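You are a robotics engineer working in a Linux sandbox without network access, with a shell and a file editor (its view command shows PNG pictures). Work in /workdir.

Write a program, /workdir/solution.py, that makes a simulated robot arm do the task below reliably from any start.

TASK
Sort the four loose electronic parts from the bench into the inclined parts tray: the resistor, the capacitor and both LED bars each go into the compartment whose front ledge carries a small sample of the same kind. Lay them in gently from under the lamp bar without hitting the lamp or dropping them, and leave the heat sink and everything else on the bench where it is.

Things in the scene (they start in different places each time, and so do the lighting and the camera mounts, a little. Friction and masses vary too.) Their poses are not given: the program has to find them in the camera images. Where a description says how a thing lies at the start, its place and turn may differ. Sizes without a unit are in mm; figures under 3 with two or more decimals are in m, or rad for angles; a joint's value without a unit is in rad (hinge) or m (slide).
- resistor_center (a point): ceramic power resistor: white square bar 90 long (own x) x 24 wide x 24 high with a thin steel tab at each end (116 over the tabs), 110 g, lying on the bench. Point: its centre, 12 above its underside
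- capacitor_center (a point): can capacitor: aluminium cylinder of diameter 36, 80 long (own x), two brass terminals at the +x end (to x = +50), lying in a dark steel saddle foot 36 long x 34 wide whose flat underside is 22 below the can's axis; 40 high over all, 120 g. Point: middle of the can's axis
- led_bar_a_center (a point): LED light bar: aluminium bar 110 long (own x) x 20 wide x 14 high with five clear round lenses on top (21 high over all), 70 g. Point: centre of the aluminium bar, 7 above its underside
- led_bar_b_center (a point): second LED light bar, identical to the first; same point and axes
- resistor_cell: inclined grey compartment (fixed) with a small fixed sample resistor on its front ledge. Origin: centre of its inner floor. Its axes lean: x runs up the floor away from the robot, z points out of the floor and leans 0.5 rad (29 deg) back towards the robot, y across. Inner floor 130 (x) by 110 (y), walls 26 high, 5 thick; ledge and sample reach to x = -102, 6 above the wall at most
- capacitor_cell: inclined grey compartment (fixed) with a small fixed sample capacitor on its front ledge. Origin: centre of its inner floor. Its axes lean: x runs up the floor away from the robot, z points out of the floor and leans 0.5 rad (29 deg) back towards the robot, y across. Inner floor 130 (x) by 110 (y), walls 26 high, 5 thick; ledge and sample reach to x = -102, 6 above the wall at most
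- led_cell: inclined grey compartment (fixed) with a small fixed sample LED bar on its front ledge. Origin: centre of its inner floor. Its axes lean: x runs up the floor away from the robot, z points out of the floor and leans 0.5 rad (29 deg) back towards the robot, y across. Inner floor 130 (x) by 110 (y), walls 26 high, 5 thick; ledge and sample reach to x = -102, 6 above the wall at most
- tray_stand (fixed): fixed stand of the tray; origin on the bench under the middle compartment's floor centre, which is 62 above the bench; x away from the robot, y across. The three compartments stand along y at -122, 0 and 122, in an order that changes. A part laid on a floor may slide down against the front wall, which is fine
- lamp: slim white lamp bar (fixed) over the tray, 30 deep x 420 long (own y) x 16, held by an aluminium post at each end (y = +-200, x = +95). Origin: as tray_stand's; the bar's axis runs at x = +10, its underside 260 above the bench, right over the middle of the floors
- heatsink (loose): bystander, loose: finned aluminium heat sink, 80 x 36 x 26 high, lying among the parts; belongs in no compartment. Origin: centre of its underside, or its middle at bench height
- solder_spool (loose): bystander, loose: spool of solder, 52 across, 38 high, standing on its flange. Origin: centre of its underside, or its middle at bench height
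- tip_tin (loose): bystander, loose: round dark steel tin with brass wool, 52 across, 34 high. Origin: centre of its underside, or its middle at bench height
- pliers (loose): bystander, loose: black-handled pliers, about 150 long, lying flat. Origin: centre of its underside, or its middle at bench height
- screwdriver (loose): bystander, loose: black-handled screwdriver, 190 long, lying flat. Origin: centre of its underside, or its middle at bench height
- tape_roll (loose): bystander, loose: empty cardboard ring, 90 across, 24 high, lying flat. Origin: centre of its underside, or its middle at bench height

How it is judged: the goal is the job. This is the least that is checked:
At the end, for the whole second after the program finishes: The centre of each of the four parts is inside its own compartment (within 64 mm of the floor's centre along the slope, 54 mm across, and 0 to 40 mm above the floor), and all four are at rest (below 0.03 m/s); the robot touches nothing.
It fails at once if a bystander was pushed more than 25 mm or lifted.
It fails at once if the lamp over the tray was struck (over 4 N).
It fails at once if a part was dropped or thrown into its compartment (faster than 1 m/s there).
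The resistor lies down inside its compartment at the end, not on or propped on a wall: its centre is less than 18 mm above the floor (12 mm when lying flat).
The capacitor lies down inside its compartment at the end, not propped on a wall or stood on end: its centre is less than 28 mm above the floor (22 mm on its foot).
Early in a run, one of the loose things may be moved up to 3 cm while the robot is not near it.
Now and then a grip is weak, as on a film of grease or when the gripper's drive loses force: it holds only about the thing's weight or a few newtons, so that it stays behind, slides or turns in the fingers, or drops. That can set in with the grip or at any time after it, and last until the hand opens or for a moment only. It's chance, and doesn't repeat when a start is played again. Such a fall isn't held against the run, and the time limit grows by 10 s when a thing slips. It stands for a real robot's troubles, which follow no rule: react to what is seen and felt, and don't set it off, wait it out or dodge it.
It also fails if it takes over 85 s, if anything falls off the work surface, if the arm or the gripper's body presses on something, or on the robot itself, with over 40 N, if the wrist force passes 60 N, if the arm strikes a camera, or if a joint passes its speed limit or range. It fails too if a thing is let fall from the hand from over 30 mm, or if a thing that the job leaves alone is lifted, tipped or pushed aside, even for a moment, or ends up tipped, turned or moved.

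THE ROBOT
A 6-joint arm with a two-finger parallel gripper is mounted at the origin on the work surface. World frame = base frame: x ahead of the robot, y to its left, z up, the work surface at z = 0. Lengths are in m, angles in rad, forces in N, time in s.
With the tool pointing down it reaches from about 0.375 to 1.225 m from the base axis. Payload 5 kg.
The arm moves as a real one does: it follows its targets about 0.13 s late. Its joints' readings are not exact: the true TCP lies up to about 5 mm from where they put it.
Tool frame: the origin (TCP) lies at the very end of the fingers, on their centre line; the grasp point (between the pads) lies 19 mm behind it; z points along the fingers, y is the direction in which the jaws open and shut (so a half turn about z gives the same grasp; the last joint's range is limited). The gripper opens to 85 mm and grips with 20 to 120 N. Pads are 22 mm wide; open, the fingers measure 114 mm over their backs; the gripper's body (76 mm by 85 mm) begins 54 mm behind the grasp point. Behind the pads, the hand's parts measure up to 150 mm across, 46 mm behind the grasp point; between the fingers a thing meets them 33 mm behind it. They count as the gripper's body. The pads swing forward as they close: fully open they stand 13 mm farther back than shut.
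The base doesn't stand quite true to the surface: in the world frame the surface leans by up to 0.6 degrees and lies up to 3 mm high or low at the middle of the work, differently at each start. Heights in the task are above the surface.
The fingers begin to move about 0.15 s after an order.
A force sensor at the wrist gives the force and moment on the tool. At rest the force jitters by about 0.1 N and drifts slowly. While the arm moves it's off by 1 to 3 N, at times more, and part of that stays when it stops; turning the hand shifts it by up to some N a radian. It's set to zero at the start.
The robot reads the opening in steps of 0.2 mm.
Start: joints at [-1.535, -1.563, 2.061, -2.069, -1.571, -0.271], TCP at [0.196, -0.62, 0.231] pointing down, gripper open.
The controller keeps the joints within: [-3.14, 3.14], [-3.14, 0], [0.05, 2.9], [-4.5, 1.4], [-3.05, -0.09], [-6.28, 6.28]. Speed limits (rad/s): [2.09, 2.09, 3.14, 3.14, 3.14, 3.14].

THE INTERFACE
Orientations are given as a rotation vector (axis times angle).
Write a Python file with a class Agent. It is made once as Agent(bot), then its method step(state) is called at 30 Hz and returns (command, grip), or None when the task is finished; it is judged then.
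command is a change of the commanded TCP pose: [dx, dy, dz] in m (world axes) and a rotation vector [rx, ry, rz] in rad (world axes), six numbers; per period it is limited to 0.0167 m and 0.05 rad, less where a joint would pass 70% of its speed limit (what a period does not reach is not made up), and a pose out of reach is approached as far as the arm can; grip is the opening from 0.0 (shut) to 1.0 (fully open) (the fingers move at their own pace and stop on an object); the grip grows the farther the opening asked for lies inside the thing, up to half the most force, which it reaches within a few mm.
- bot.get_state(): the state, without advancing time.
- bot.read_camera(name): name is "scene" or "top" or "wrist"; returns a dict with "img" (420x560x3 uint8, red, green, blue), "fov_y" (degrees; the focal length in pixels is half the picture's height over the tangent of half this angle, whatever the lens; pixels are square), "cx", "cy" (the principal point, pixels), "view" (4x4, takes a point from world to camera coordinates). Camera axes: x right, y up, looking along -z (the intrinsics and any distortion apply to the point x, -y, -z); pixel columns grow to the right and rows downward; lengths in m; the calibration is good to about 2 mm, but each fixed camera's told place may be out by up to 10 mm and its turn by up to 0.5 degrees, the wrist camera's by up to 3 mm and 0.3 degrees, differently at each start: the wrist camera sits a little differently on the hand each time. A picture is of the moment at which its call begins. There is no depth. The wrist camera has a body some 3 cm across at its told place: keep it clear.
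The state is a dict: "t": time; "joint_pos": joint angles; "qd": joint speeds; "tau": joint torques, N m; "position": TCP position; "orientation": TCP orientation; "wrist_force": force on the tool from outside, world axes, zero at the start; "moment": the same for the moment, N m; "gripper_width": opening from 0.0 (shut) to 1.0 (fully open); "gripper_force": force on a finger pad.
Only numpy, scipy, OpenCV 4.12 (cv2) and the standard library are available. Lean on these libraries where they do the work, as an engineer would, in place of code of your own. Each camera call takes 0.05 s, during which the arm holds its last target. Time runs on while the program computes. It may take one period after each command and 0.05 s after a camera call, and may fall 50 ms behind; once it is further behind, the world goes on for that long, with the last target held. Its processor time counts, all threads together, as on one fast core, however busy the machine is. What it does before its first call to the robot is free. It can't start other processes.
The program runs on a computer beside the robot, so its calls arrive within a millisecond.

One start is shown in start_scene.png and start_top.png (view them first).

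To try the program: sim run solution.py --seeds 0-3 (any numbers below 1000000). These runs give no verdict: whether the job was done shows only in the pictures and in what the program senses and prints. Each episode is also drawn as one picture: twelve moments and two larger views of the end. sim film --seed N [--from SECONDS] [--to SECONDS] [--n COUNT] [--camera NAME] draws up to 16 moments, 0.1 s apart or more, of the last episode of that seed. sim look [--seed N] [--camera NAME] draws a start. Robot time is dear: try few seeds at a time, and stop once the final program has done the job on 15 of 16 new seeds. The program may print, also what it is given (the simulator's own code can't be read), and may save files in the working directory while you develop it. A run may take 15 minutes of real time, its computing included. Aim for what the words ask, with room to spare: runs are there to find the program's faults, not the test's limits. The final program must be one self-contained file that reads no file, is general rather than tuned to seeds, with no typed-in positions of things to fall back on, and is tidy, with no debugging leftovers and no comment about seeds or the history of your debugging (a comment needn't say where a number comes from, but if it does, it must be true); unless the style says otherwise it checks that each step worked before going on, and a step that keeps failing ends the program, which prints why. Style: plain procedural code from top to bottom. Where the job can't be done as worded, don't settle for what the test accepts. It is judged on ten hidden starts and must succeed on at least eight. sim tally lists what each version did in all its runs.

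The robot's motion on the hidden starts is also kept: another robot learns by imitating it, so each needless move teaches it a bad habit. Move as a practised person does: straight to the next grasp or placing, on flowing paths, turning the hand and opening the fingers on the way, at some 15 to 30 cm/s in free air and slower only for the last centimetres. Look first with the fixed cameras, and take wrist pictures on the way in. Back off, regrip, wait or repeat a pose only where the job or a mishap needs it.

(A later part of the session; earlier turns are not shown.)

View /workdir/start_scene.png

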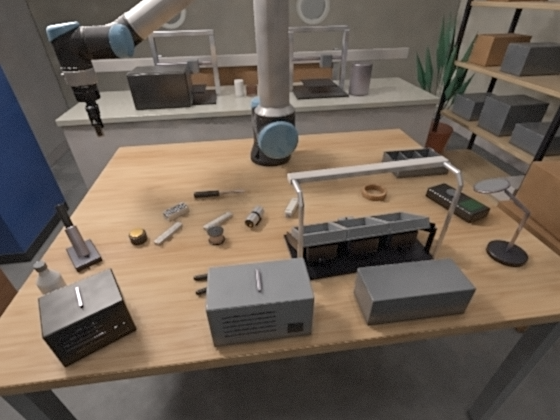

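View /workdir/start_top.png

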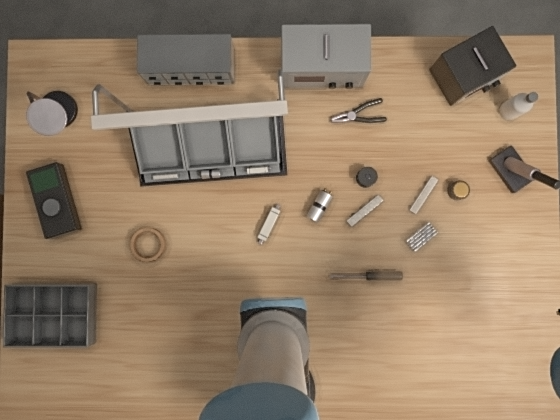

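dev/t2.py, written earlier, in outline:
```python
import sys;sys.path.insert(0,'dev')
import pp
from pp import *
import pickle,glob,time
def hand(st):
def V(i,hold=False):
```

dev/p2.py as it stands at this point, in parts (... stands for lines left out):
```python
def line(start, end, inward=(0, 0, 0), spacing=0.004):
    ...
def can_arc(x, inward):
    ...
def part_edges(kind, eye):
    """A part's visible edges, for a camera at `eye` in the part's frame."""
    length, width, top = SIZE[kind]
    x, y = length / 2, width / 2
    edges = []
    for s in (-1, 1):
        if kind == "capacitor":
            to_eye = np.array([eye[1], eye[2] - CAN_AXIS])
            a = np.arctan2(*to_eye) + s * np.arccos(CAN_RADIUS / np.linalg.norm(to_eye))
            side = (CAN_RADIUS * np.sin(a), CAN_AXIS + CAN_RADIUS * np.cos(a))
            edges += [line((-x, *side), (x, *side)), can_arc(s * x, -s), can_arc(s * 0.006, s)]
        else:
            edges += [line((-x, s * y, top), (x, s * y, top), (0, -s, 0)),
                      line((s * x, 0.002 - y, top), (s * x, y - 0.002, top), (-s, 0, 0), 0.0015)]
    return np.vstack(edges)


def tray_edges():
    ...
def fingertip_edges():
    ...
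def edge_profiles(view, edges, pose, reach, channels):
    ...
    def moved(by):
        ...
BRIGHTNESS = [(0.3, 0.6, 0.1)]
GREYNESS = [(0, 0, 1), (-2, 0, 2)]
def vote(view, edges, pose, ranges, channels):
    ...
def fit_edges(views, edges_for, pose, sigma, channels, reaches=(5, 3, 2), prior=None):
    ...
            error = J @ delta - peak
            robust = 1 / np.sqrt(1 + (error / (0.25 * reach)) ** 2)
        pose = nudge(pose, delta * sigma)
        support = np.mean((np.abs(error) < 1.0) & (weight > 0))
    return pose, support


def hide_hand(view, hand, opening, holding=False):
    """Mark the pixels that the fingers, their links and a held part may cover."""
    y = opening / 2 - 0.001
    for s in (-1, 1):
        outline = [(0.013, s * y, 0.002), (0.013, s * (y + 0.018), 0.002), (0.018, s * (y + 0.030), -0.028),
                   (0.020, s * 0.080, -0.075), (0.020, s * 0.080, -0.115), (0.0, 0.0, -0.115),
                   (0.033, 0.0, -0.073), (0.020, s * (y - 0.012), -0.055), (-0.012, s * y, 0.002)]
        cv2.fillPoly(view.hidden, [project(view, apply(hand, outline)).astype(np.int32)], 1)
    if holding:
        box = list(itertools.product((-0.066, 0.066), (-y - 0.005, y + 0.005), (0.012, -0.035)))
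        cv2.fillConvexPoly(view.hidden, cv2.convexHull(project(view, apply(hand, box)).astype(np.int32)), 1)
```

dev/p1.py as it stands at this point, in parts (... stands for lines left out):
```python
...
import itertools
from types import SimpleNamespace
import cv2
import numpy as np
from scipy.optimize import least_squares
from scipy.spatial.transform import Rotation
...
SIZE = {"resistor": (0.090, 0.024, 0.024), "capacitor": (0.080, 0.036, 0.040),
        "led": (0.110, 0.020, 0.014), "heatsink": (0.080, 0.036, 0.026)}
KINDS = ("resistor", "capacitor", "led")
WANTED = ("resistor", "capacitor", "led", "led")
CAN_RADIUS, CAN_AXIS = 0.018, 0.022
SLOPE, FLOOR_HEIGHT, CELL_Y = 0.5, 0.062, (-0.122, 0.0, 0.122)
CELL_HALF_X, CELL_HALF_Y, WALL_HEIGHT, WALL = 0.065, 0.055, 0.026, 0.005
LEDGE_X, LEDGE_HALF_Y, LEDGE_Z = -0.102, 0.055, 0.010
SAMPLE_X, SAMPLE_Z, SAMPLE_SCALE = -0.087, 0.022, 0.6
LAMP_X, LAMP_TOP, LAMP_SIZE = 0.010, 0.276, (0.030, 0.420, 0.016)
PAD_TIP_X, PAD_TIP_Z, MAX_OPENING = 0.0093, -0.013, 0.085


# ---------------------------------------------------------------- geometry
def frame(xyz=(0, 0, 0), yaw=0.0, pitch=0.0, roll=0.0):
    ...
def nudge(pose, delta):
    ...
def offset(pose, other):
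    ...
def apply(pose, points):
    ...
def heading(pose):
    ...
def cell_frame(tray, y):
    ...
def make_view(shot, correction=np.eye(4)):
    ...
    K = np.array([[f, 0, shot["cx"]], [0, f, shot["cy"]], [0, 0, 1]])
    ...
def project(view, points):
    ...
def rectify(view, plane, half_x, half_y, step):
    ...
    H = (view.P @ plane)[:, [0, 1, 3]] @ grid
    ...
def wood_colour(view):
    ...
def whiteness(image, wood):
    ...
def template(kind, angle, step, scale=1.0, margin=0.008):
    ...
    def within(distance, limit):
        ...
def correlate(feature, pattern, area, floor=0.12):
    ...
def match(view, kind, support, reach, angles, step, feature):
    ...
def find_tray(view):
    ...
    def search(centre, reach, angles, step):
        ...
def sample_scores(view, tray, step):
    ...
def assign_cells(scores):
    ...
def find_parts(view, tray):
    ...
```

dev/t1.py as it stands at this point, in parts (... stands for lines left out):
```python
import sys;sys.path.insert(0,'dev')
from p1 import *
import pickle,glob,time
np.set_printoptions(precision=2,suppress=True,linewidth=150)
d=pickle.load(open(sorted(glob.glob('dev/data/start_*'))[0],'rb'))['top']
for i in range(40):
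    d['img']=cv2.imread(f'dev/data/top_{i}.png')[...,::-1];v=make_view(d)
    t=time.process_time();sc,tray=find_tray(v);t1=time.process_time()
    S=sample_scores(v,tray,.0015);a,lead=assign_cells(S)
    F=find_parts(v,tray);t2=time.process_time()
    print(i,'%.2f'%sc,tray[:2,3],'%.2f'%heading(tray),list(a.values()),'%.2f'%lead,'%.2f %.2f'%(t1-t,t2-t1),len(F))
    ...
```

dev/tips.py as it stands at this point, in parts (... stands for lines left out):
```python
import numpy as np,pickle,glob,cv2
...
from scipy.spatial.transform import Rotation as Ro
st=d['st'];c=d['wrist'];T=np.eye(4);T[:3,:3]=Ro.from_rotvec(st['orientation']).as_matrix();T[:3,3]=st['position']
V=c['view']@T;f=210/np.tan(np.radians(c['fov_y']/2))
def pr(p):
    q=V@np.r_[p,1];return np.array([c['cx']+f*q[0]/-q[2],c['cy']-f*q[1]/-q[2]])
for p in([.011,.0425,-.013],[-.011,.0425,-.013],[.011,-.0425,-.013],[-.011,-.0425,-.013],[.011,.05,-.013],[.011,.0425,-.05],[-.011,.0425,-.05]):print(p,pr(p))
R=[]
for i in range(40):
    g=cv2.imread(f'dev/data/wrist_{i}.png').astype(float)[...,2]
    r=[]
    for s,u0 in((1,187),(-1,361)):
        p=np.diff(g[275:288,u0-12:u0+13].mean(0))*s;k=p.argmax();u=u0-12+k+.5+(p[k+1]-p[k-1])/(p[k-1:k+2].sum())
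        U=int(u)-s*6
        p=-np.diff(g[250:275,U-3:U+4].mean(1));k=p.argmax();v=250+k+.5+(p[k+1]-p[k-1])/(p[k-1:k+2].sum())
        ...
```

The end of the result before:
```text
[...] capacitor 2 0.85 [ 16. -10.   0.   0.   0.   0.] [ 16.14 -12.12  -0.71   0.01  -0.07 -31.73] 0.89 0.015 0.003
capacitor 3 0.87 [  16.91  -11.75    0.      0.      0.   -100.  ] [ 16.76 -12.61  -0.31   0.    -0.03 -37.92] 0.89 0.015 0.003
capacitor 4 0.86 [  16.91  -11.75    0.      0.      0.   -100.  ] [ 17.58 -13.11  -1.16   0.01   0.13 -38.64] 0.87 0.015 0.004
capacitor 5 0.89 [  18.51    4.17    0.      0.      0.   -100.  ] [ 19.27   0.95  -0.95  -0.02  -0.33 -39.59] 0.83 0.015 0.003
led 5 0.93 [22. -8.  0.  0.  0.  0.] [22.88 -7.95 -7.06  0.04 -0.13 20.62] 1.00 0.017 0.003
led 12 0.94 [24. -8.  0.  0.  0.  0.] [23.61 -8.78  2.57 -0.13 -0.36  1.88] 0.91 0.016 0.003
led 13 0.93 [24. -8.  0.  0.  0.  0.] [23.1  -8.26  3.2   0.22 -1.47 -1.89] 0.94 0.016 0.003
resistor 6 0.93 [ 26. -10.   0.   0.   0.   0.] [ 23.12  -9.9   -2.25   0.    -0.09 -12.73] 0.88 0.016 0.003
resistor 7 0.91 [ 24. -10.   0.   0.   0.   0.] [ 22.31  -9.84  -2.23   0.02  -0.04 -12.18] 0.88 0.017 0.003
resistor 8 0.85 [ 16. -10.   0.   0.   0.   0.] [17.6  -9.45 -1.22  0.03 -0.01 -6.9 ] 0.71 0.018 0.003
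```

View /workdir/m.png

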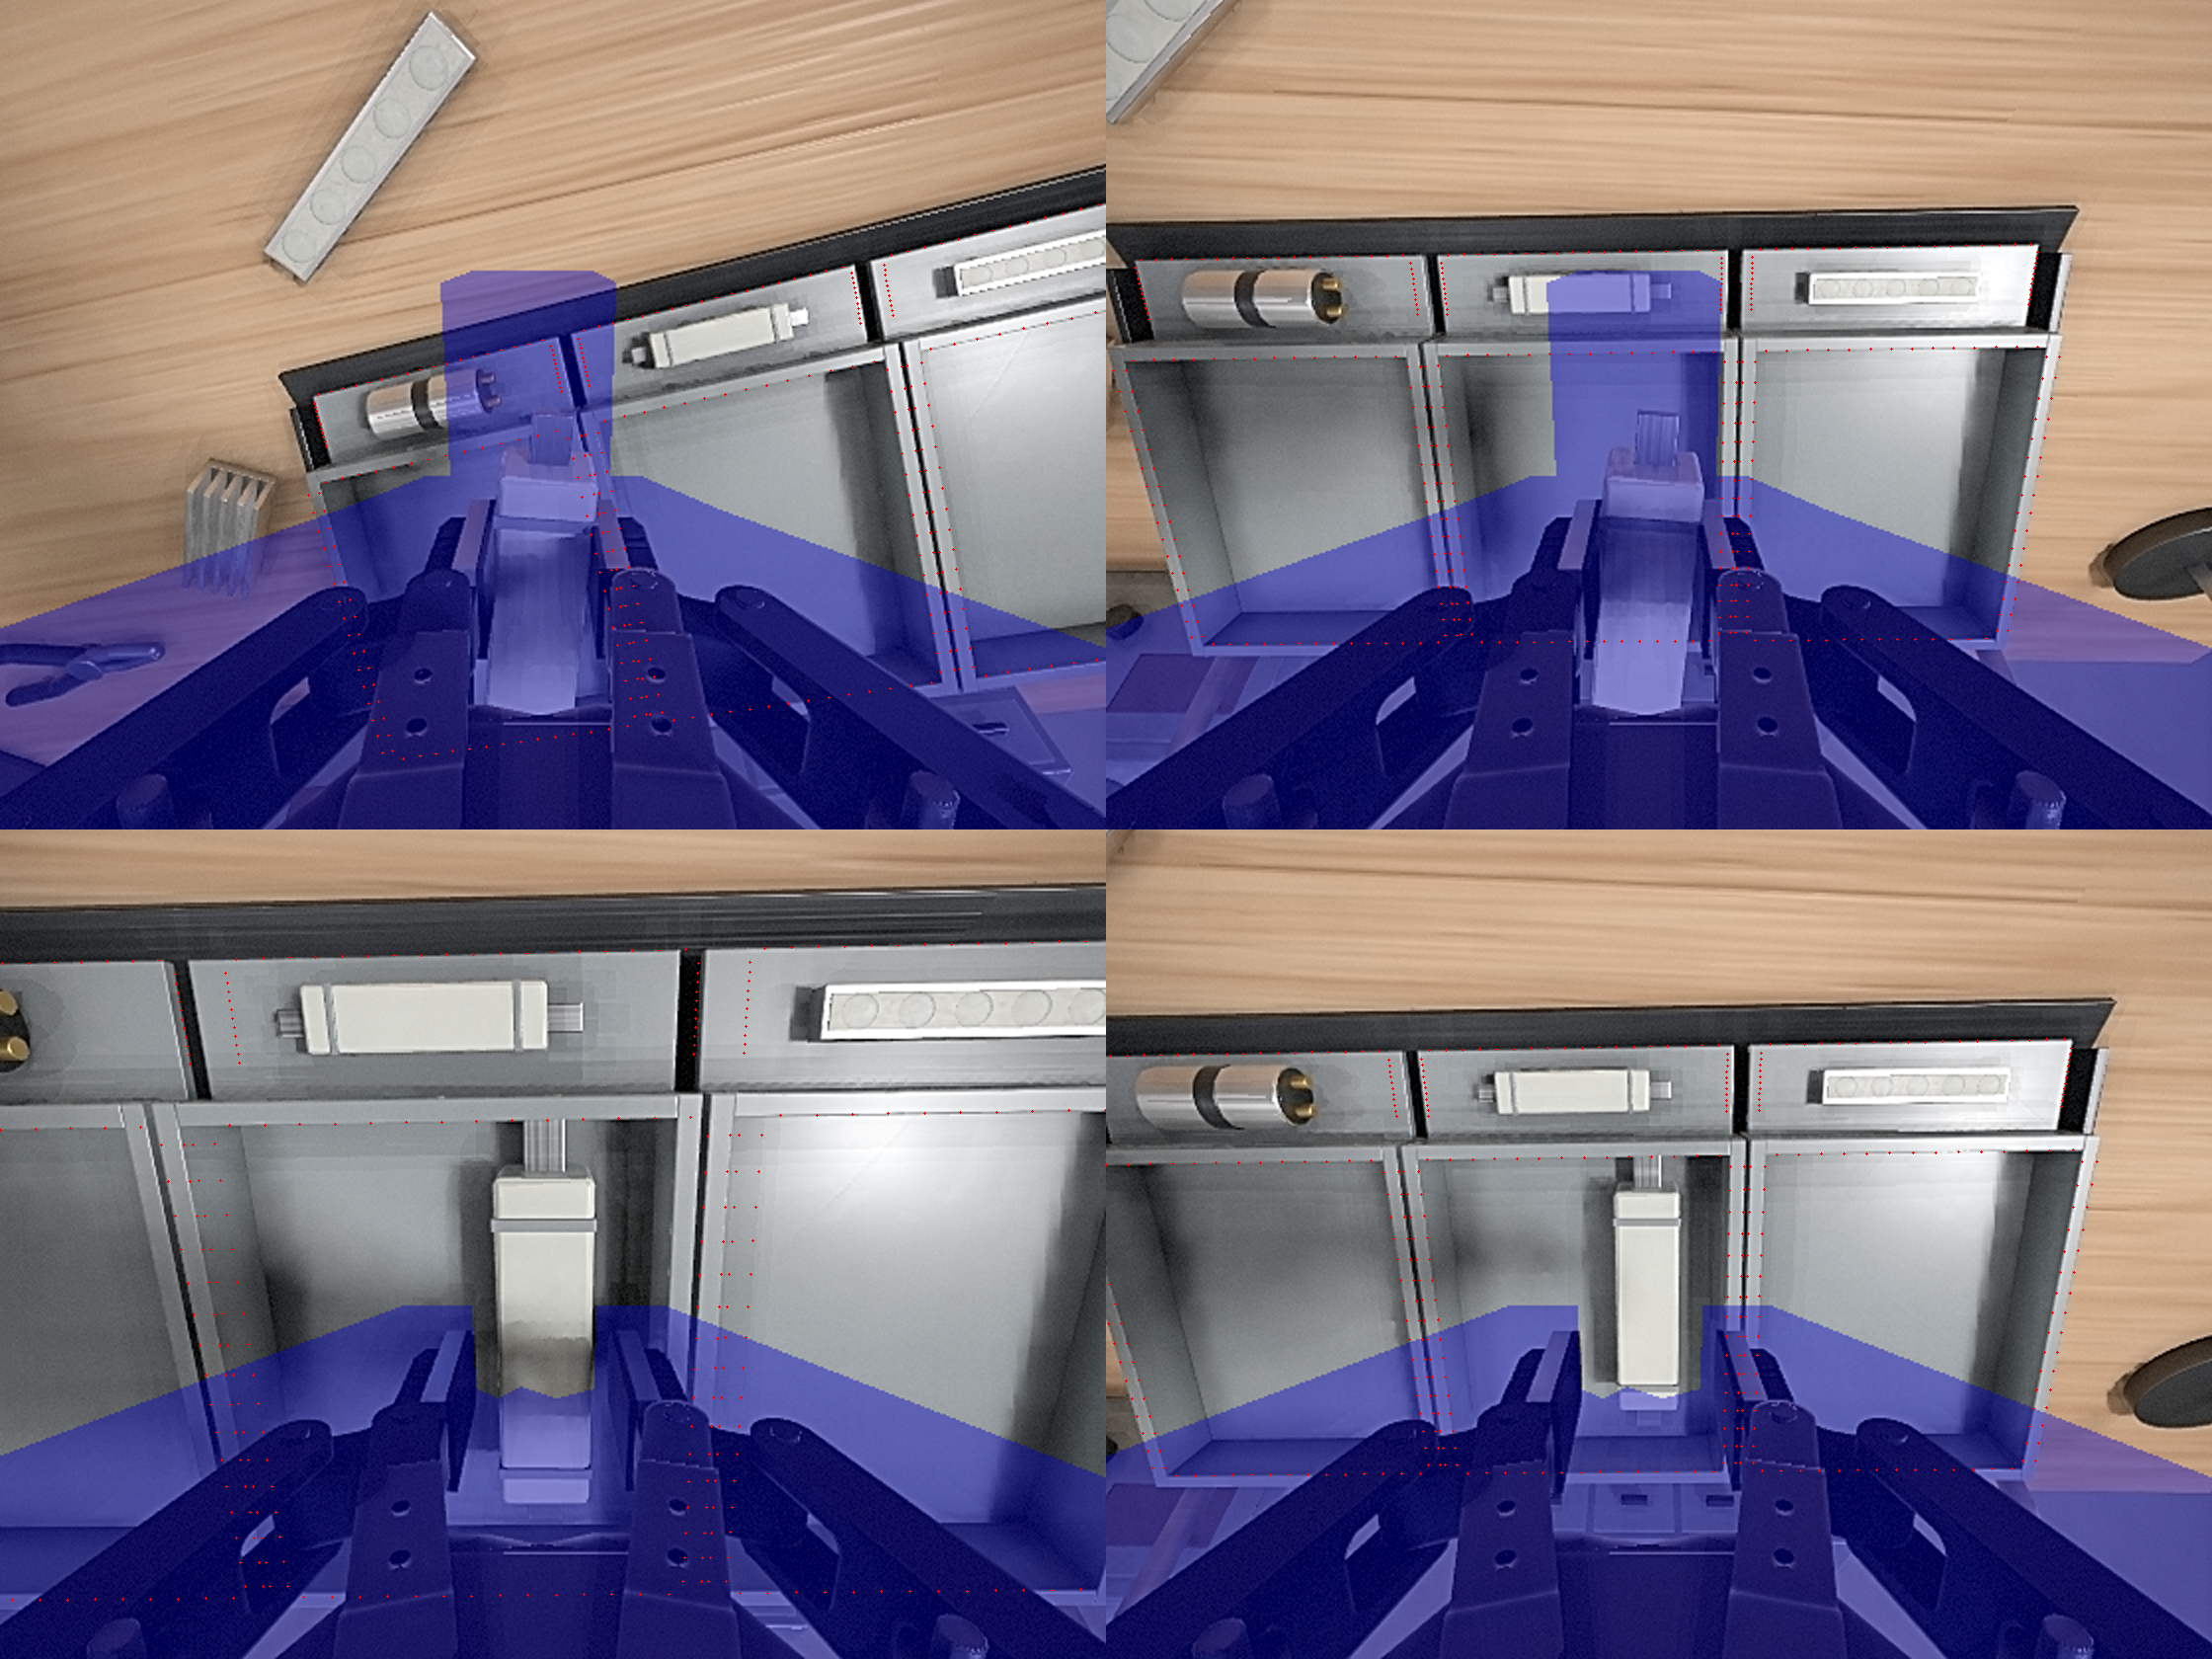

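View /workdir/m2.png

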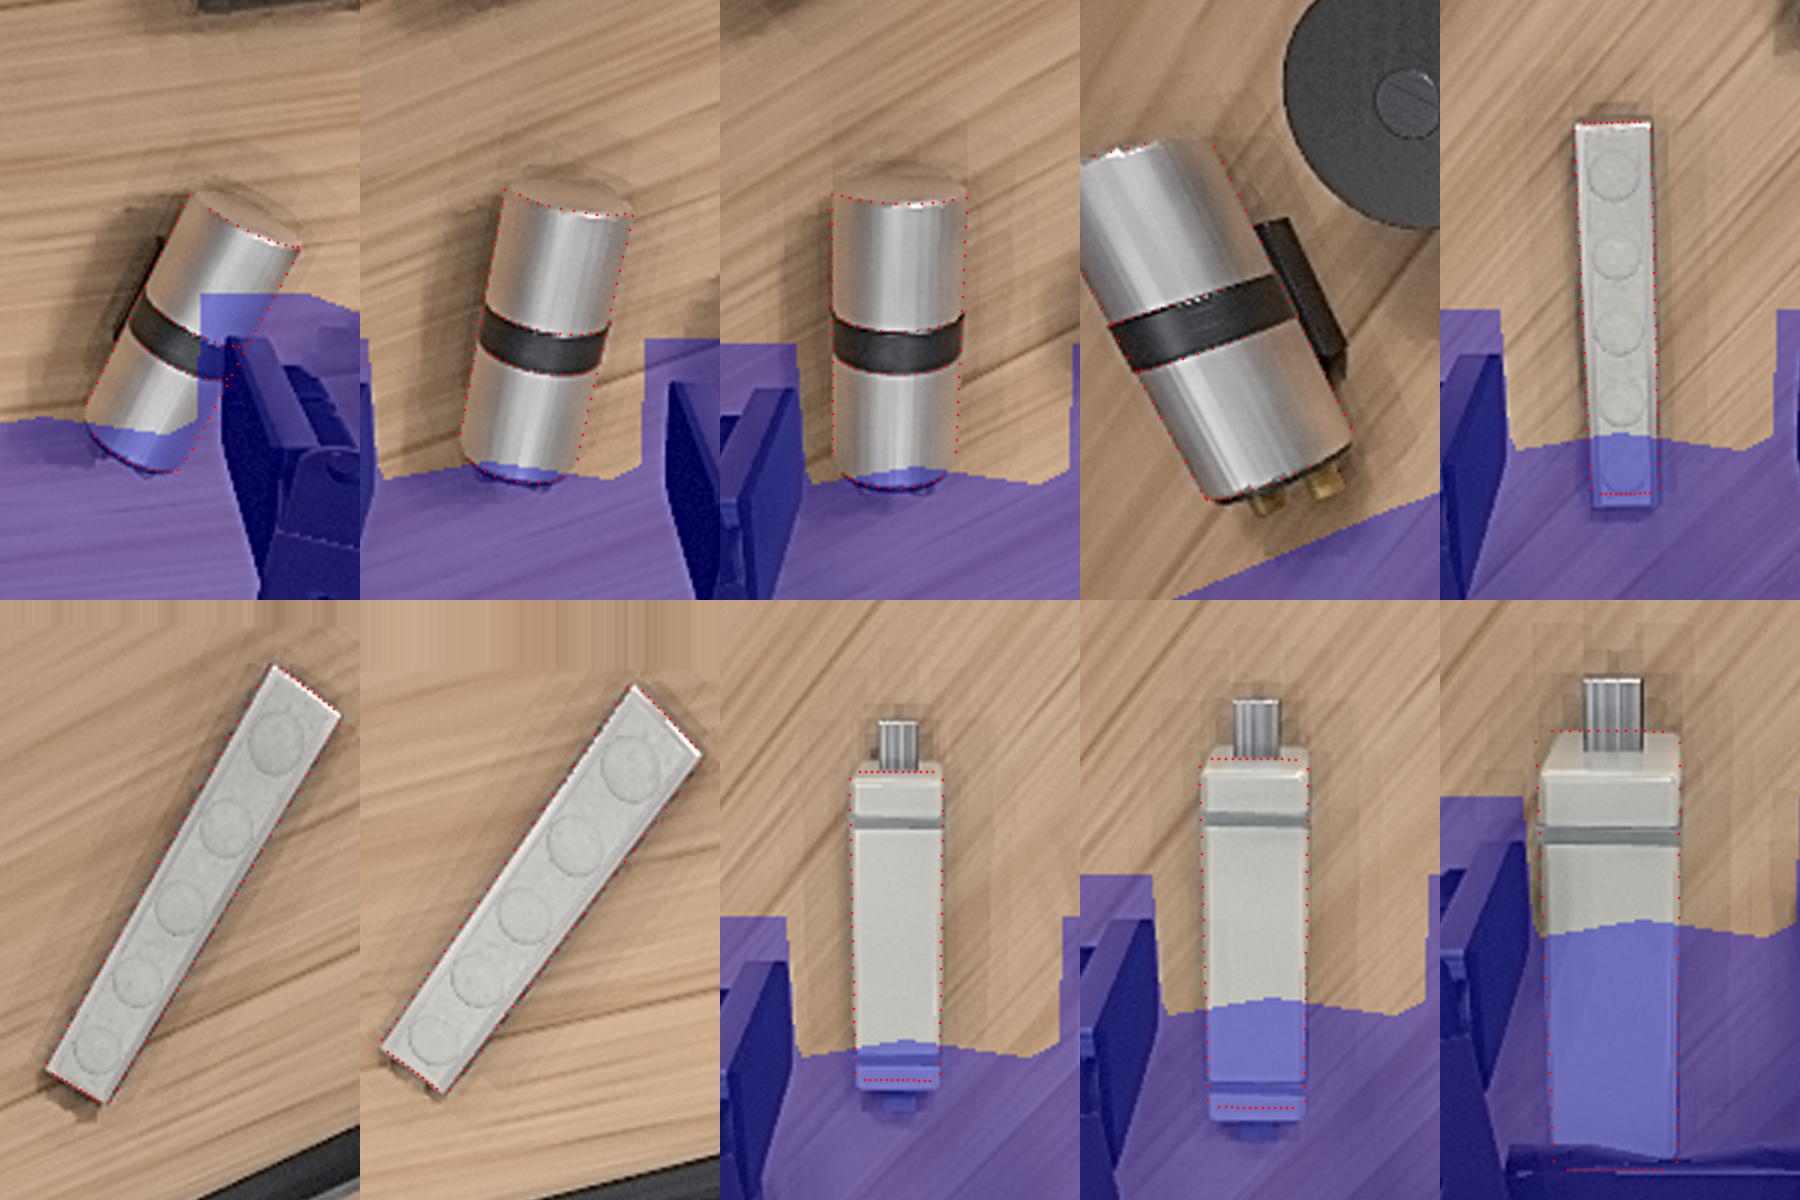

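```bash
cd /workdir; python3 - <<'E'
s=open('dev/p2.py').read()
a=s.index('def hide_hand')
s=s[:a]+'''def hide_hand(view, hand, opening):
    """Mark the pixels that the fingers and their links cover (outline in pixels from the tips)."""
    tip, side = project(view, apply(hand, [(PAD_TIP_X, 0, 0), (PAD_TIP_X, opening / 2, 0)]))
    gap = abs(side[0] - tip[0])
    outline = np.array([(gap - 2, -4), (gap + 24, -4), (gap + 50, 10), (gap + 64, 33), (gap + 108, 39),
                        (300, 130), (300, 200), (0, 200), (0, 99), (min(gap, 55) - 4, 99), (gap - 3, 45)])
    for s in (-1, 1):
        cv2.fillPoly(view.hidden, [(tip + outline * (s, 1)).astype(np.int32)], 1)


def corners(kind, margin=0.0):
    """The corners of the box around a part, tabs and lenses included."""
    x, y, z = np.array(BOX[kind]) / (2, 2, 1) + margin
    return np.array(list(itertools.product((-x, x), (-y, y), (-margin, z))))


def hide_part(view, kind, pose):
    outline = cv2.convexHull(project(view, apply(pose, corners(kind, 0.003))).astype(np.int32))
    cv2.fillConvexPoly(view.hidden, outline, 1)


def calibrate_wrist(shot, hand):
    """How far the wrist camera sits from its told place (tool axes), from the open fingertips."""
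    view, edges, steps = make_view(shot), fingertip_edges(), np.arange(-0.005, 0.0051, 0.001)
    start = vote(view, edges, hand, [steps, steps, steps[1::2], [0], [0], [0]], BRIGHTNESS)
    seen, support = fit_edges([view], lambda eye: edges, start, np.r_[[0.002] * 3, [1e-5] * 3], BRIGHTNESS,
                              prior=hand)
    shift = offset(hand, seen)[:3]
    return shift if support > 0.7 and np.abs(shift).max() < 0.005 else np.zeros(3)
'''
s=s.replace('''            edges += [line((-x, s * y, top), (x, s * y, top), (0, -s, 0)),
                      line((s * x, 0.002 - y, top), (s * x, y - 0.002, top), (-s, 0, 0), 0.0015)]
''','''            across = [(x, -s)] if kind == "led" or s * eye[0] < x else []
            if kind == "resistor":
                across += [(BAND_X[0], -s), (BAND_X[1], s)]
            edges.append(line((-x, s * y, top), (x, s * y, top), (0, -s, 0)))
            edges += [line((s * at, 0.002 - y, top), (s * at, y - 0.002, top), (bright, 0, 0), 0.0015)
                      for at, bright in across]
''')
open('dev/p2.py','w').write(s)
s=open('dev/p1.py').read()
s=s.replace('''KINDS =''','''BOX = {"resistor": (0.116, 0.024, 0.024), "capacitor": (0.100, 0.036, 0.040), "led": (0.110, 0.020, 0.021)}
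BAND_X = (0.0335, 0.0365)                    # the resistor's grey bands
KINDS =''').replace("-0.102, 0.055, 0.010","-0.102, 0.0585, 0.008")
open('dev/p1.py','w').write(s)
E
cat dev/p1.py dev/p2.py > dev/pp.py
cat > dev/t3.py <<'E'
from t2 import *
sh=calibrate_wrist(P[0][2],hand(P[0][3]));print('shift',sh*1e3)
d=pickle.load(open(sorted(glob.glob('dev/data/start_*'))[0],'rb'));R=[]
for i in range(40):
    d['wrist']['img']=cv2.imread(f'dev/data/wrist_{i}.png')[...,::-1];R.append(calibrate_wrist(d['wrist'],hand(d['st']))*1e3)
R=np.array(R);print(R.mean(0),R.std(0),np.abs(R).max(0),(R==0).all(1).sum())
def V(i,hold=False):
    H=hand(P[i][3]);v=make_view(P[i][2],frame(H[:3,:3]@sh));hide_hand(v,H,P[i][3]['gripper_width']*.085)
    if hold: hide_part(v,'resistor',H@frame((0,0,.007),roll=np.pi))
    return v
c0=cell_frame(frame((.62,.19,0.004),.05),0)
vs=[V(i,i<21) for i in (12,13,14,15,18,21,22)]
sg=np.array([.01,.01,.01,.01,.01,.03])
E=tray_edges();W=E[E[:,2]>.02]
c=vote(vs[3],E,c0,[np.arange(-6,7)*.001]*3+[[0]]*3,BRIGHTNESS)
c,s=fit_edges(vs,lambda e:W,c,sg,BRIGHTNESS);print('walls',offset(c0,c)*1e3,s,(c@np.linalg.inv(cell_frame(np.eye(4),0)))[:3]*1e3)
res=[]
for x in np.arange(-.104,-.098,.0005):
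  for y in np.arange(.057,.0601,.0005):
    for z in np.arange(.004,.014,.001):
      pp.LEDGE_X,pp.LEDGE_HALF_Y,pp.LEDGE_Z=x,y,z;E=tray_edges();E=E[E[:,2]<.02]
      res.append((sum(edge_profiles(v,E,c,0,BRIGHTNESS)[0].sum() for v in vs[::2]),x*1e3,y*1e3,z*1e3))
res.sort(reverse=True);print(np.array(res[:6]));pp.LEDGE_X,pp.LEDGE_HALF_Y,pp.LEDGE_Z=np.array(res[0][1:])/1e3;E=tray_edges()
ims=[]
for v in vs:
    c2,s=fit_edges([v],lambda e:E,c,sg,BRIGHTNESS);print(offset(c,c2)*1e3,s);ims.append(draw(v,E,c2))
cv2.imwrite('m.png',np.vstack([np.hstack(ims[1:4:2]),np.hstack(ims[5:7])]))
for k,p0,idx in(('capacitor',frame((.4355,-.3163,0),-.51),(2,3,4,5)),('led',frame((.5748,-.2474,0),-.85),(5,)),('led',frame((.4428,.0856,0),-.98),(12,13)),('resistor',frame((.5295,-.1023,0),-.88),(6,7,8))):
    for i in idx:
      v=V(i);w=wood_colour(v)
      sc,p=match(v,k,p0,.045,np.arange(-.3,.31,.1),.002,lambda im:whiteness(im,w).astype(np.float32))
      p2,s=fit_edges([v],lambda e:part_edges(k,e),p,np.array([.01,.01,.006,.005,.005,.1]),GREYNESS,(6,4,3,2))
      print(k,i,'%.2f'%sc,offset(p0,p2)*1e3,'%.2f'%s)
      if i in(6,7):
        for x in(.0325,.033,.0335,.034,.0345,.036,.0365,.037,.0375,.038):
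          print('  ',x,[np.round(edge_profiles(v,line((s*x,-.01,.024),(s*x,.01,.024),spacing=.002),p2,0,BRIGHTNESS)[0].mean(),2).item() for s in(-1,1)])
E
python3 dev/t3.py
```

View /workdir/m.png

```text
shift [-1.26  1.86 -1.  ]
[ 0.04  0.89 -0.29] [1.33 1.13 1.21] [3.09 3.25 2.5 ] 0
walls [-0.6  -3.31  1.    0.93 -7.3   3.62] 0.814489571899012 [[998.54 -53.59  -7.34 619.61]
 [ 53.59 998.56   0.54 186.61]
 [  7.3   -0.93 999.97   4.59]]
[[ 317.04 -102.5    58.5     6.  ]
 [ 316.42 -102.5    59.      5.  ]
 [ 314.22 -102.5    58.5     5.  ]
 [ 310.27 -102.     58.5     6.  ]
 [ 305.56 -102.     59.      5.  ]
 [ 305.49 -102.5    59.      4.  ]]
[-1.26 -0.51 -0.99  2.15  0.38  0.77] 0.9078014184397163
[-0.24 -0.27 -0.42 -3.53  0.41  0.71] 0.9340659340659341
[ 0.28 -0.1   0.02 -0.29  2.05  0.11] 0.8884892086330936
[ 0.65  0.1   0.38 -0.49  0.63 -0.34] 0.8929765886287625
[ 0.31 -0.   -0.03  1.87 -2.92 -1.38] 0.8755020080321285
[ 0.12  0.42  0.09 -7.89 -9.17  0.71] 0.9382022471910112
[ 0.49 -0.01  0.16  0.69 -1.03 -0.96] 0.9072164948453608
capacitor 2 0.86 [ 16.51 -13.84  -3.94   0.     0.16 -34.75] 0.85
capacitor 3 0.86 [ 16.26 -14.59  -2.62   0.     0.56 -36.22] 0.85
capacitor 4 0.86 [ 16.69 -15.07  -3.19   0.     0.64 -36.91] 0.87
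capacitor 5 0.89 [ 17.47  -0.51  -2.17   0.01  -0.04 -41.09] 0.85
led 5 0.92 [20.28 -9.3  -0.24  0.13 -1.2  21.68] 0.90
led 12 0.93 [ 23.73 -10.89   1.37  -0.13  -0.34   1.81] 0.91
led 13 0.94 [ 23.76 -10.19   1.91   0.22  -1.39  -1.9 ] 0.92
resistor 6 0.92 [ 25.77 -11.84  -4.    -0.15   0.39 -13.18] 1.00
   0.0325 [0.26, 0.41]
   0.033 [0.54, 0.51]
   0.0335 [0.58, 0.54]
   0.034 [0.51, 0.49]
   0.0345 [0.15, 0.29]
   0.036 [0.44, 0.42]
   0.0365 [0.49, 0.57]
   0.037 [0.49, 0.56]
   0.0375 [0.33, 0.51]
   0.038 [0.1, 0.29]
resistor 7 0.92 [ 25.42 -11.79  -3.77  -0.15   0.45 -12.54] 0.99
   0.0325 [0.15, 0.32]
   0.033 [0.51, 0.57]
   0.0335 [0.55, 0.54]
   0.034 [0.47, 0.47]
   0.0345 [0.14, 0.16]
   0.036 [0.39, 0.23]
   0.0365 [0.49, 0.45]
   0.037 [0.44, 0.53]
   0.0375 [0.28, 0.52]
   0.038 [0.03, 0.35]
resistor 8 0.85 [ 17.02 -11.47  -2.34  -0.    -0.08 -12.63] 0.61
```

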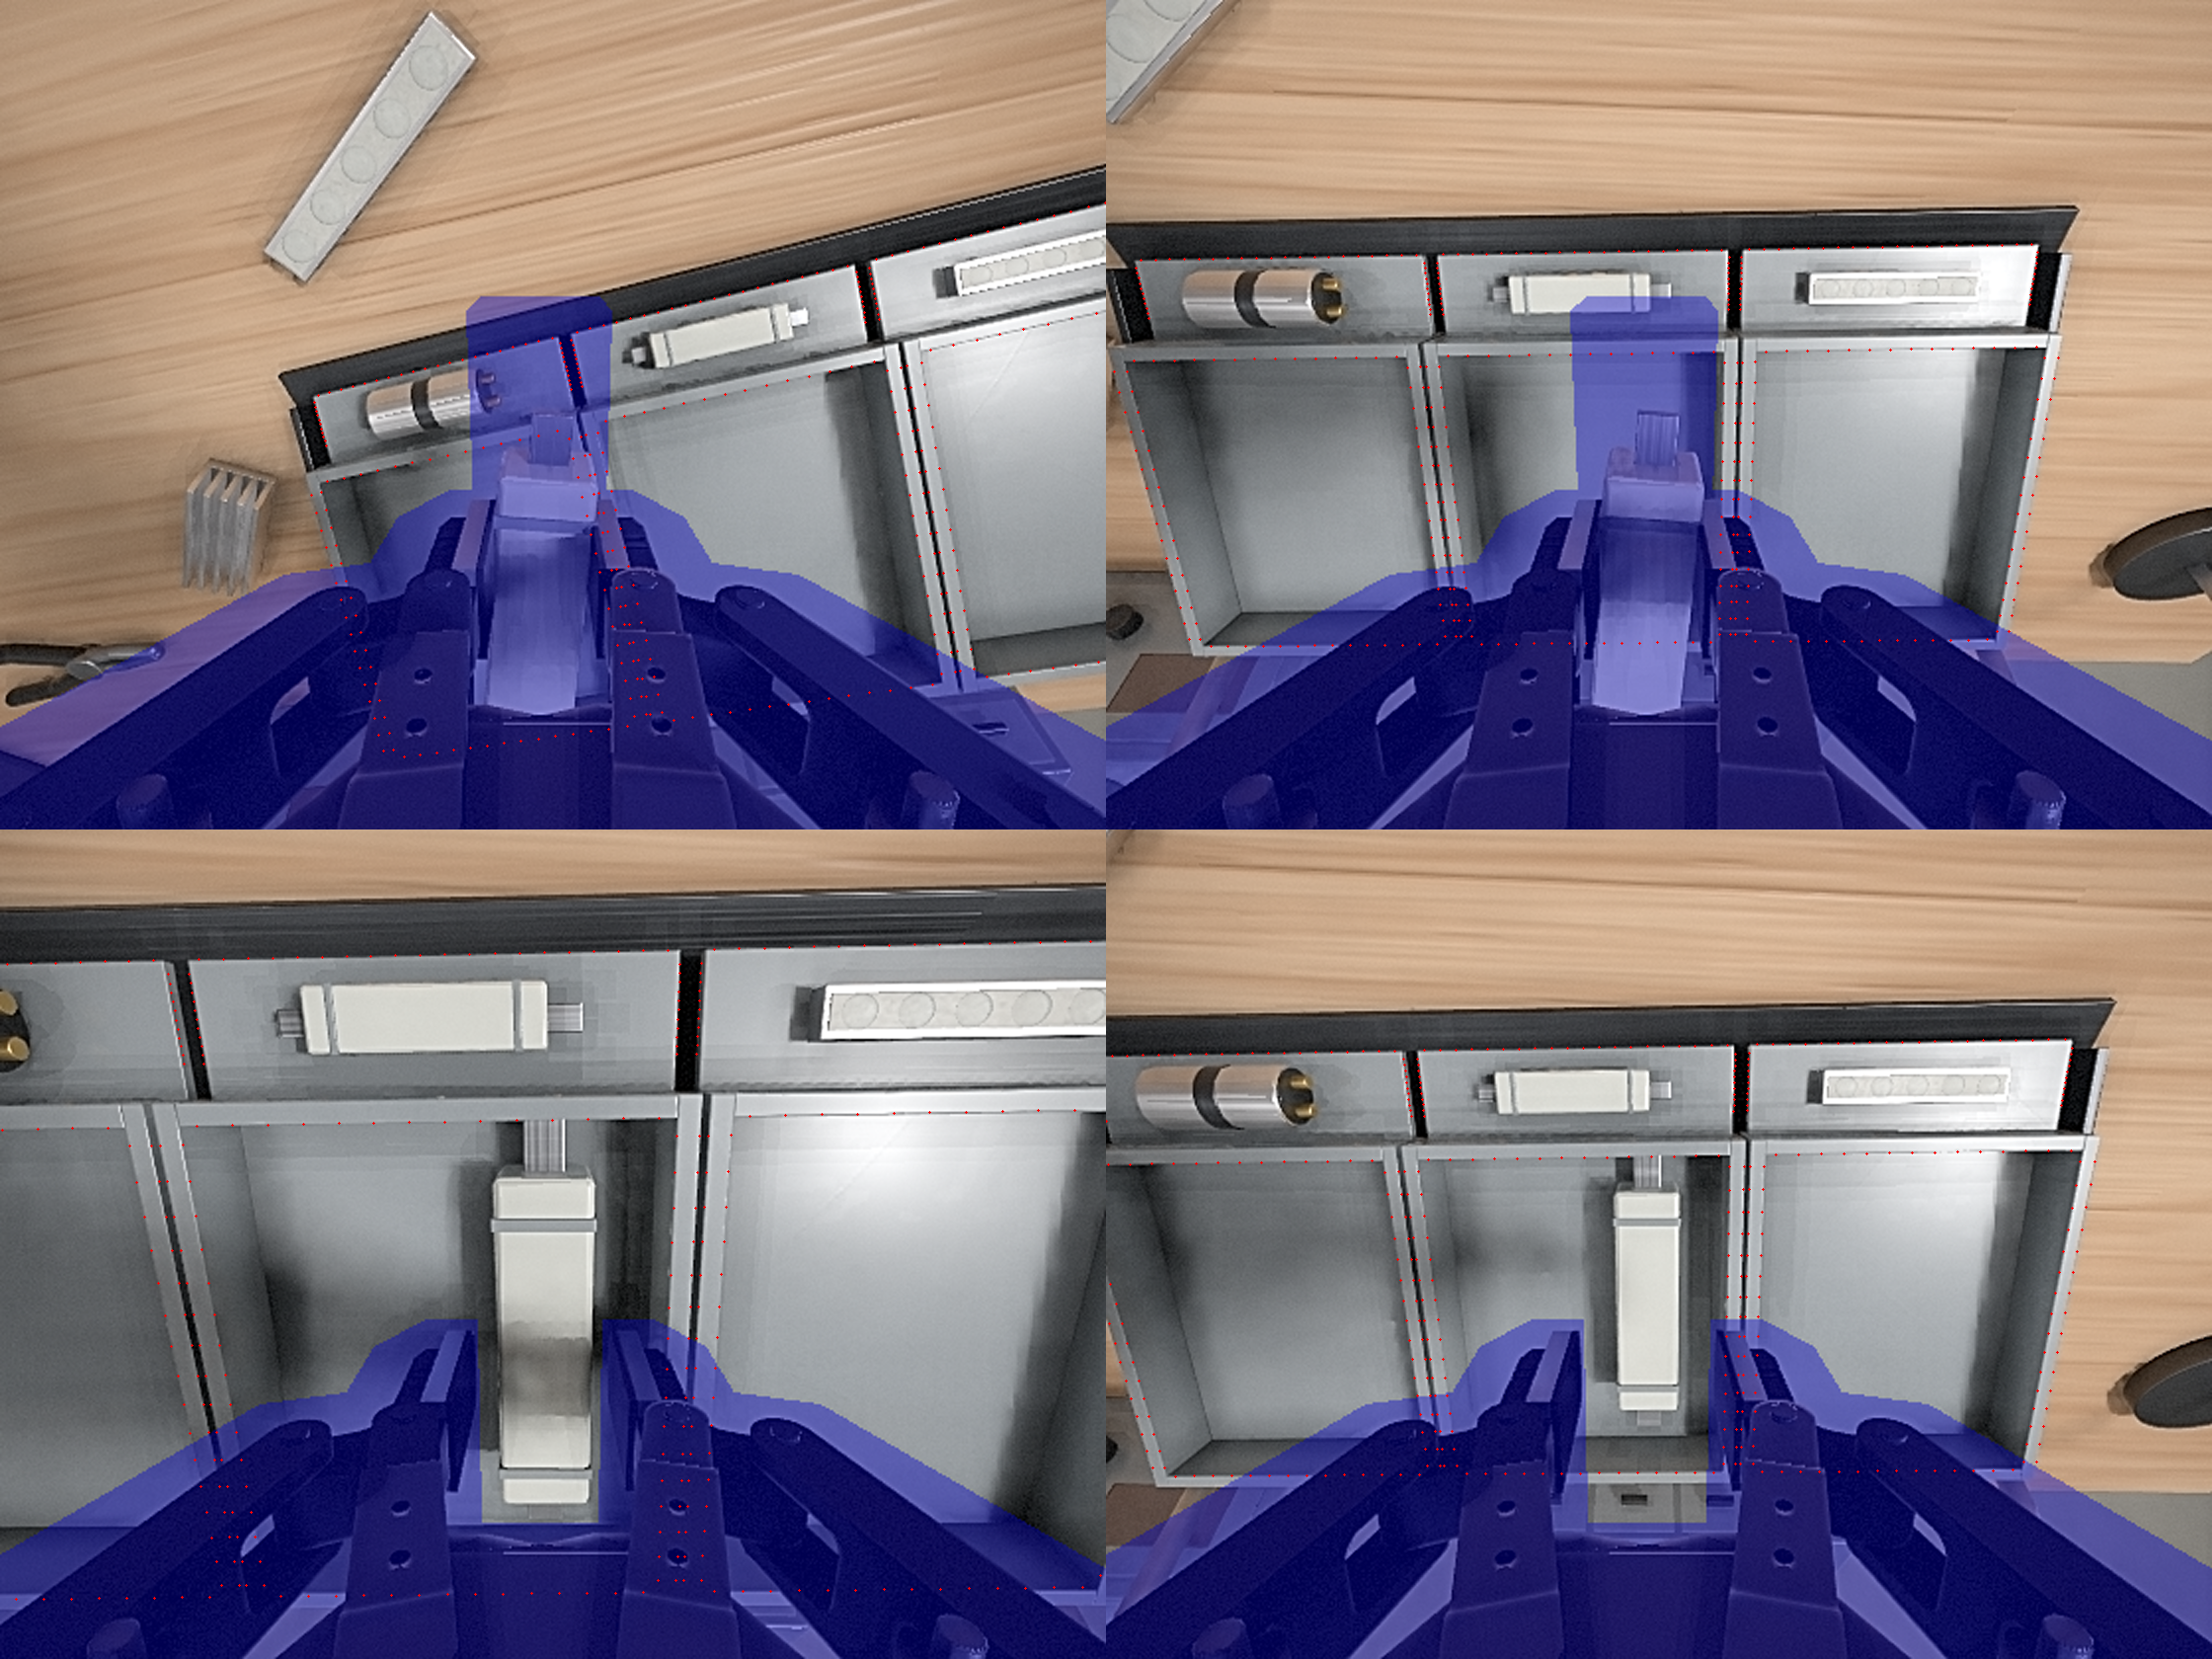

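```bash
cd /workdir; sed -i 's/-0.102, 0.0585, 0.008/-0.1025, 0.0585, 0.006/' dev/p1.py; cat dev/p1.py dev/p2.py > dev/pp.py
cat > dev/t4.py <<'E'
from t2 import *
sh=calibrate_wrist(P[0][2],hand(P[0][3]))
def V(i):
    H=hand(P[i][3]);v=make_view(P[i][2],frame(H[:3,:3]@sh));hide_hand(v,H,P[i][3]['gripper_width']*.085);return v
for k,p0,idx in(('capacitor',nudge(frame((.4355,-.3163,0),-.51),[.0165,-.0145,0,0,0,-.037]),(2,3,4)),('led',nudge(frame((.5748,-.2474,0),-.85),[.02,-.009,0,0,0,.02]),(5,12)),('led',nudge(frame((.4428,.0856,0),-.98),[.0237,-.0105,0,0,0,0]),(6,7,11,12,13,14)),('resistor',nudge(frame((.5295,-.1023,0),-.88),[.0257,-.0118,0,0,0,-.013]),(4,5,6,7,8))):
  for z in (-.004,-.002,0,.002,.004):
    print(k,z,end=': ')
    for i in idx:
      v=V(i);p=p0@frame((0,0,z))
      p2,s=fit_edges([v],lambda e:part_edges(k,e),p,np.array([.01,.01,1e-5,1e-5,1e-5,.1]),GREYNESS,(6,4,3,2))
      print((offset(p,p2)[:2]*1e3).round(1),'%.2f'%s,end=' ')
    print()
  print(np.array([apply(np.linalg.inv(p0),V(i).eye) for i in idx])*1e3)
# dense feature triangulation of the wood
sift=cv2.SIFT_create(contrastThreshold=.005)
for a,b in((4,5),(5,6),(6,8),(11,12),(12,13),(2,4)):
    va,vb=V(a),V(b);out=[]
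    H=hand(P[a][3]);H2=hand(P[b][3]);c=(va.eye+vb.eye)/2
    for z in np.arange(-.006,.0081,.001):
        pl=frame((c[0],c[1],z));(A,sa),(B,sb)=rectify(va,pl,.2,.2,.001),rectify(vb,pl,.2,.2,.001)
        m=sa&sb&(A[...,0]>1.3*A[...,2])&(B[...,0]>1.3*B[...,2])&(A[...,0]>110)&(B[...,0]>110);m=cv2.erode(m.astype(np.uint8),np.ones((15,15)))>0
        hp=lambda X:(cv2.GaussianBlur(X[...,1],(0,0),.8)-cv2.GaussianBlur(X[...,1],(0,0),3))[m]
        out.append(np.corrcoef(hp(A),hp(B))[0,1])
    print(a,b,c[:2],m.sum(),np.array(out),'best',np.argmax(out)-6)
E
python3 dev/t4.py
```

```text
capacitor -0.004: [0.  0.7] 0.85 [ 0.4 -0.1] 0.85 [ 0.6 -0.6] 0.87 
capacitor -0.002: [-0.9  0.2] 0.88 [-0.5 -0.1] 0.86 [-0.3 -0.5] 0.88 
capacitor 0: [-1.6 -0.3] 0.86 [-1.3 -0.2] 0.87 [-1.2 -0.3] 0.85 
capacitor 0.002: [-2.4 -0.7] 0.82 [-2.1 -0.3] 0.80 [-2. -0.] 0.74 
capacitor 0.004: [-3.2 -1.2] 0.67 [-3.  -0.3] 0.70 [-2.9  0.2] 0.69 
[[-92.73 -76.29 269.57]
 [-93.1  -21.8  257.64]
 [-91.31  12.54 250.2 ]]
led -0.004: [ 0.9 -0.6] 0.83 [-3.  -0.3] 0.85 
led -0.002: [ 0.7 -0.4] 0.90 [6.5 0.9] 1.00 
led 0: [ 0.2 -0.3] 0.90 [3.9 2. ] 0.95 
led 0.002: [-0.4 -0.1] 0.78 [1.3 3. ] 0.93 
led 0.004: [-0.7  0.1] 0.55 [-1.2  4.1] 0.85 
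[[ -94.09   12.2   230.19]
 [-357.41  115.88  252.44]]
led -0.004: [-2.  -1.6] 1.00 [-2.6 -2.6] 1.00 [-0.8 -0.6] 1.00 [-0.7 -0.2] 0.86 [ 0.7 -0.1] 0.86 [ 5.  -0.3] 1.00 
led -0.002: [-1.5 -2. ] 1.00 [-2. -3.] 1.00 [-0.6 -1.1] 1.00 [-0.4 -0.3] 0.86 [0.5 0. ] 0.86 [ 3.4 -0. ] 0.93 
led 0: [-1.1 -2.4] 0.96 [-1.5 -3.2] 0.95 [-0.5 -1.6] 0.98 [ 0.  -0.3] 1.00 [0.3 0.2] 0.87 [1.8 0.3] 0.90 
led 0.002: [-0.6 -2.6] 0.84 [-0.9 -3.4] 0.79 [-0.3 -2.1] 0.92 [-0.  -0.4] 0.86 [0.  0.3] 0.92 [0.3 0.6] 0.76 
led 0.004: [-0.1 -3. ] 0.80 [-0.4 -3.6] 0.79 [-0.1 -2.5] 0.77 [ 0.2 -0.4] 0.55 [-0.4  0.5] 0.77 [-1.3  0.9] 0.71 
[[ 106.71  -28.14  240.2 ]
 [ 106.74  -28.02  207.97]
 [  76.6   -51.21  251.5 ]
 [ -23.33  -10.53  252.44]
 [ -82.55   16.12  244.19]
 [-117.67   34.12  237.48]]
resistor -0.004: [-4.1  1.4] 0.99 [-4.3 -0.1] 0.98 [ 0.1 -0. ] 1.00 [-0.1 -0. ] 0.99 [0.4 0.1] 0.98 
resistor -0.002: [-4.3 -0.6] 0.93 [-4.2 -0.6] 0.97 [-0.8  0.1] 1.00 [-1.2  0.1] 1.00 [-0.6  0.2] 0.98 
resistor 0: [-4.5 -2.4] 0.95 [-4.  -1.2] 0.85 [-2.1  0.2] 0.77 [-2.5  0.2] 0.79 [-1.5  0.4] 0.97 
resistor 0.002: [-4.7 -4.3] 0.97 [-3.9 -1.6] 0.85 [-3.4  0.2] 0.74 [-4.1  0.3] 0.73 [-2.4  0.5] 0.90 
resistor 0.004: [-4.8 -6.2] 0.97 [-3.8 -2.2] 0.77 [-4.8  0.3] 0.73 [-6.   0.3] 0.77 [-3.4  0.3] 0.73 
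[[  12.47 -222.4   250.2 ]
 [  41.28  -46.12  230.19]
 [-100.03   11.93  240.2 ]
 [ -99.98   12.05  207.97]
 [-100.15   11.97  160.25]]
4 5 [ 0.45 -0.23] 18153 [-0.37 -0.33 -0.1   0.26  0.64  0.84  0.79  0.5   0.12 -0.19 -0.34 -0.34 -0.25 -0.14 -0.07] best -1
5 6 [ 0.51 -0.12] 11372 [-0.13 -0.05  0.04  0.14  0.24  0.35  0.47  0.58  0.68  0.75  0.81  0.86  0.87  0.86  0.83] best 6
6 8 [ 0.48 -0.04] 21491 [0.76 0.8  0.83 0.87 0.9  0.92 0.93 0.94 0.95 0.94 0.92 0.9  0.88 0.84 0.8 ] best 2
11 12 [0.44 0.02] 33682 [-0.11 -0.07 -0.01  0.05  0.11  0.17  0.24  0.29  0.35  0.42  0.49  0.55  0.61  0.66  0.71] best 8
12 13 [0.42 0.11] 29114 [0.17 0.21 0.23 0.29 0.34 0.38 0.41 0.46 0.5  0.54 0.58 0.63 0.65 0.69 0.73] best 8
2 4 [ 0.35 -0.32] 56812 [0.71 0.79 0.85 0.9  0.92 0.92 0.9  0.86 0.81 0.73 0.64 0.53 0.42 0.31 0.2 ] best -1
```

```bash
cd /workdir; cat > dev/t5.py <<'E'
from t2 import *
sh=calibrate_wrist(P[0][2],hand(P[0][3]))
def V(i):
    H=hand(P[i][3]);v=make_view(P[i][2],frame(H[:3,:3]@sh));hide_hand(v,H,P[i][3]['gripper_width']*.085);return v
def prof(v,p,z,w=.008):
    im,_=rectify(v,p@frame((0,0,z)),.065,w,.0001);g=im[...,2].mean(0);d=g[8:]-g[:-8];x=(np.arange(len(d))+4-650)*.1
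    from scipy.signal import find_peaks
    k,_=find_peaks(abs(d),height=9,distance=10);print('  x',[(round(x[i].item(),1),int(d[i])) for i in k])
    im,_=rectify(v,p@frame((0,0,z)),.025,.025,.0001);g=im[...,2].mean(1);d=g[8:]-g[:-8];x=(np.arange(len(d))+4-250)*.1
    k,_=find_peaks(abs(d),height=9,distance=10);print('  y',[(round(x[i].item(),1),int(d[i])) for i in k])
c=nudge(cell_frame(frame((.62,.19,0.004),.05),0),[-.0006,-.0033,.001,0,0,.003]);E=tray_edges()
for i in (21,22):
    v=V(i);c2,s=fit_edges([v],lambda e:E,c,np.array([.01,.01,.01,.01,.01,.03]),BRIGHTNESS)
    sc,p=match(v,'resistor',c2,.04,np.arange(-.1,.11,.02),.001,lambda im:(im[...,0]/200).astype(np.float32))
    p2,s=fit_edges([v],lambda e:part_edges('resistor',e),p,np.array([.01,.01,.006,.005,.005,.1]),BRIGHTNESS,(6,4,3,2))
    print(sc,offset(c2,p)*1e3,offset(c2,p2)*1e3,s);prof(v,p,.024)
p=nudge(frame((.5295,-.1023,0),-.88),[.0235,-.0118,0.002,0,0,-.013])
for i in(6,7,8):print(i);prof(V(i),p,.024)
p=nudge(frame((.5748,-.2474,0),-.85),[.02,-.009,0,0,0,.02]);prof(V(5),p,.014)
p=nudge(frame((.4428,.0856,0.002),-.98),[.0237,-.0105,0,0,0,0]);prof(V(12),p,.014);prof(V(13),p,.014)
p=nudge(frame((.4355,-.3163,0),-.51),[.0155,-.0145,0,0,0,-.037]);prof(V(4),p,.04,.003)
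E
python3 dev/t5.py
```

```text
0.6865489482879639 [ -7.5   25.15  -0.     0.     0.   -20.  ] [ -5.13  24.71  -3.67   0.04   1.52 -12.93] 0.8807339449541285
  x [(-63.7, -10), (-62.4, 71), (-57.3, -34), (-44.3, 87), (-43.0, 25), (-35.0, -121), (-32.6, -10), (-31.6, 71), (-8.8, -11), (-4.5, -23), (17.4, 24), (31.8, 12), (32.9, -111), (34.1, 48), (36.6, 56), (44.2, -82), (45.5, 15), (51.2, -80), (55.9, 14), (58.4, -52), (61.2, -128)]
  y [(-20.7, -9), (-17.9, 20), (-12.2, 55), (-11.1, 44), (11.3, -74), (14.2, -9), (15.8, -11), (21.2, -10), (23.0, 10)]
0.8364466428756714 [ -7.5   25.15   0.    -0.    -0.   -20.  ] [-4.74 24.91 -5.36 -0.    1.2  -9.84] 0.9908256880733946
  x [(-63.9, 15), (-62.5, 50), (-61.1, -9), (-57.1, -27), (-50.1, -9), (-46.5, -13), (-44.3, 67), (-42.9, 14), (-34.9, -66), (-31.9, 68), (32.8, -90), (36.3, 51), (44.4, -96), (51.6, -10), (56.3, -67), (58.1, 9)]
  y [(-24.5, -12), (-22.1, -11), (-21.0, -13), (-12.0, 77), (-10.9, 44), (-9.8, -10), (9.9, 12), (11.7, -105), (12.8, 16), (15.0, -20), (24.4, 10)]
6
  x [(-60.6, 52), (-50.7, 10), (-47.8, 18), (-46.2, 24), (-43.8, -13), (-36.0, -37), (-32.9, 66), (31.9, -44), (35.6, 51), (36.6, -10), (43.3, -95), (45.1, 16), (46.1, 18)]
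  y [(-11.4, 44), (12.2, -41)]
7
  x [(-61.7, 44), (-49.1, 22), (-46.6, 24), (-44.5, -16), (-36.9, -35), (-33.6, 56), (31.2, -64), (34.7, 36), (42.3, -93), (44.1, 16), (48.4, 15)]
  y [(-22.3, 45), (-11.2, 41), (11.0, -13), (12.1, -59)]
8
  x [(-63.3, -16), (-62.3, 68), (-53.5, 14), (-50.0, 25), (-46.8, 28), (-44.8, -13), (-37.0, -57), (-33.6, 65), (27.9, -29), (29.2, -27), (31.8, -9), (33.3, 30), (34.7, -49)]
  y [(-24.5, -20), (-22.4, 16), (-13.4, 13), (-11.0, 46), (11.1, -22), (12.2, -66)]
  x [(-59.9, -13), (-56.8, -13), (-54.6, 81), (-53.2, -21), (54.8, -49), (56.7, 10), (60.6, 16)]
  y [(-12.0, -18), (-9.8, 71), (-7.0, 9), (6.6, -10), (9.1, -58), (13.8, 9)]
  x [(-54.8, 110), (-53.8, -35), (53.3, -9), (54.8, -81), (56.5, 13), (61.9, 22)]
  y [(-15.1, -12), (-9.8, 78), (-8.4, -15), (-7.1, 12), (6.6, -16), (8.9, -57), (9.9, 13), (14.0, 9)]
  x [(-59.1, -14), (-56.4, -9), (-54.8, 88), (-53.8, -37), (-52.8, 14), (55.3, -56), (59.1, 16)]
  y [(-9.2, 97), (-7.5, -22), (9.7, -86), (10.8, 23)]
  x [(-51.9, -12), (-50.5, -16), (-39.3, 33), (-7.7, 10), (-6.1, -159), (-4.4, -9), (6.3, 76), (7.4, -15), (39.2, -95), (41.0, 60), (42.0, -10), (47.6, 10)]
  y [(-15.9, 28), (-6.0, 10), (-4.2, 10), (5.3, -12)]
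```

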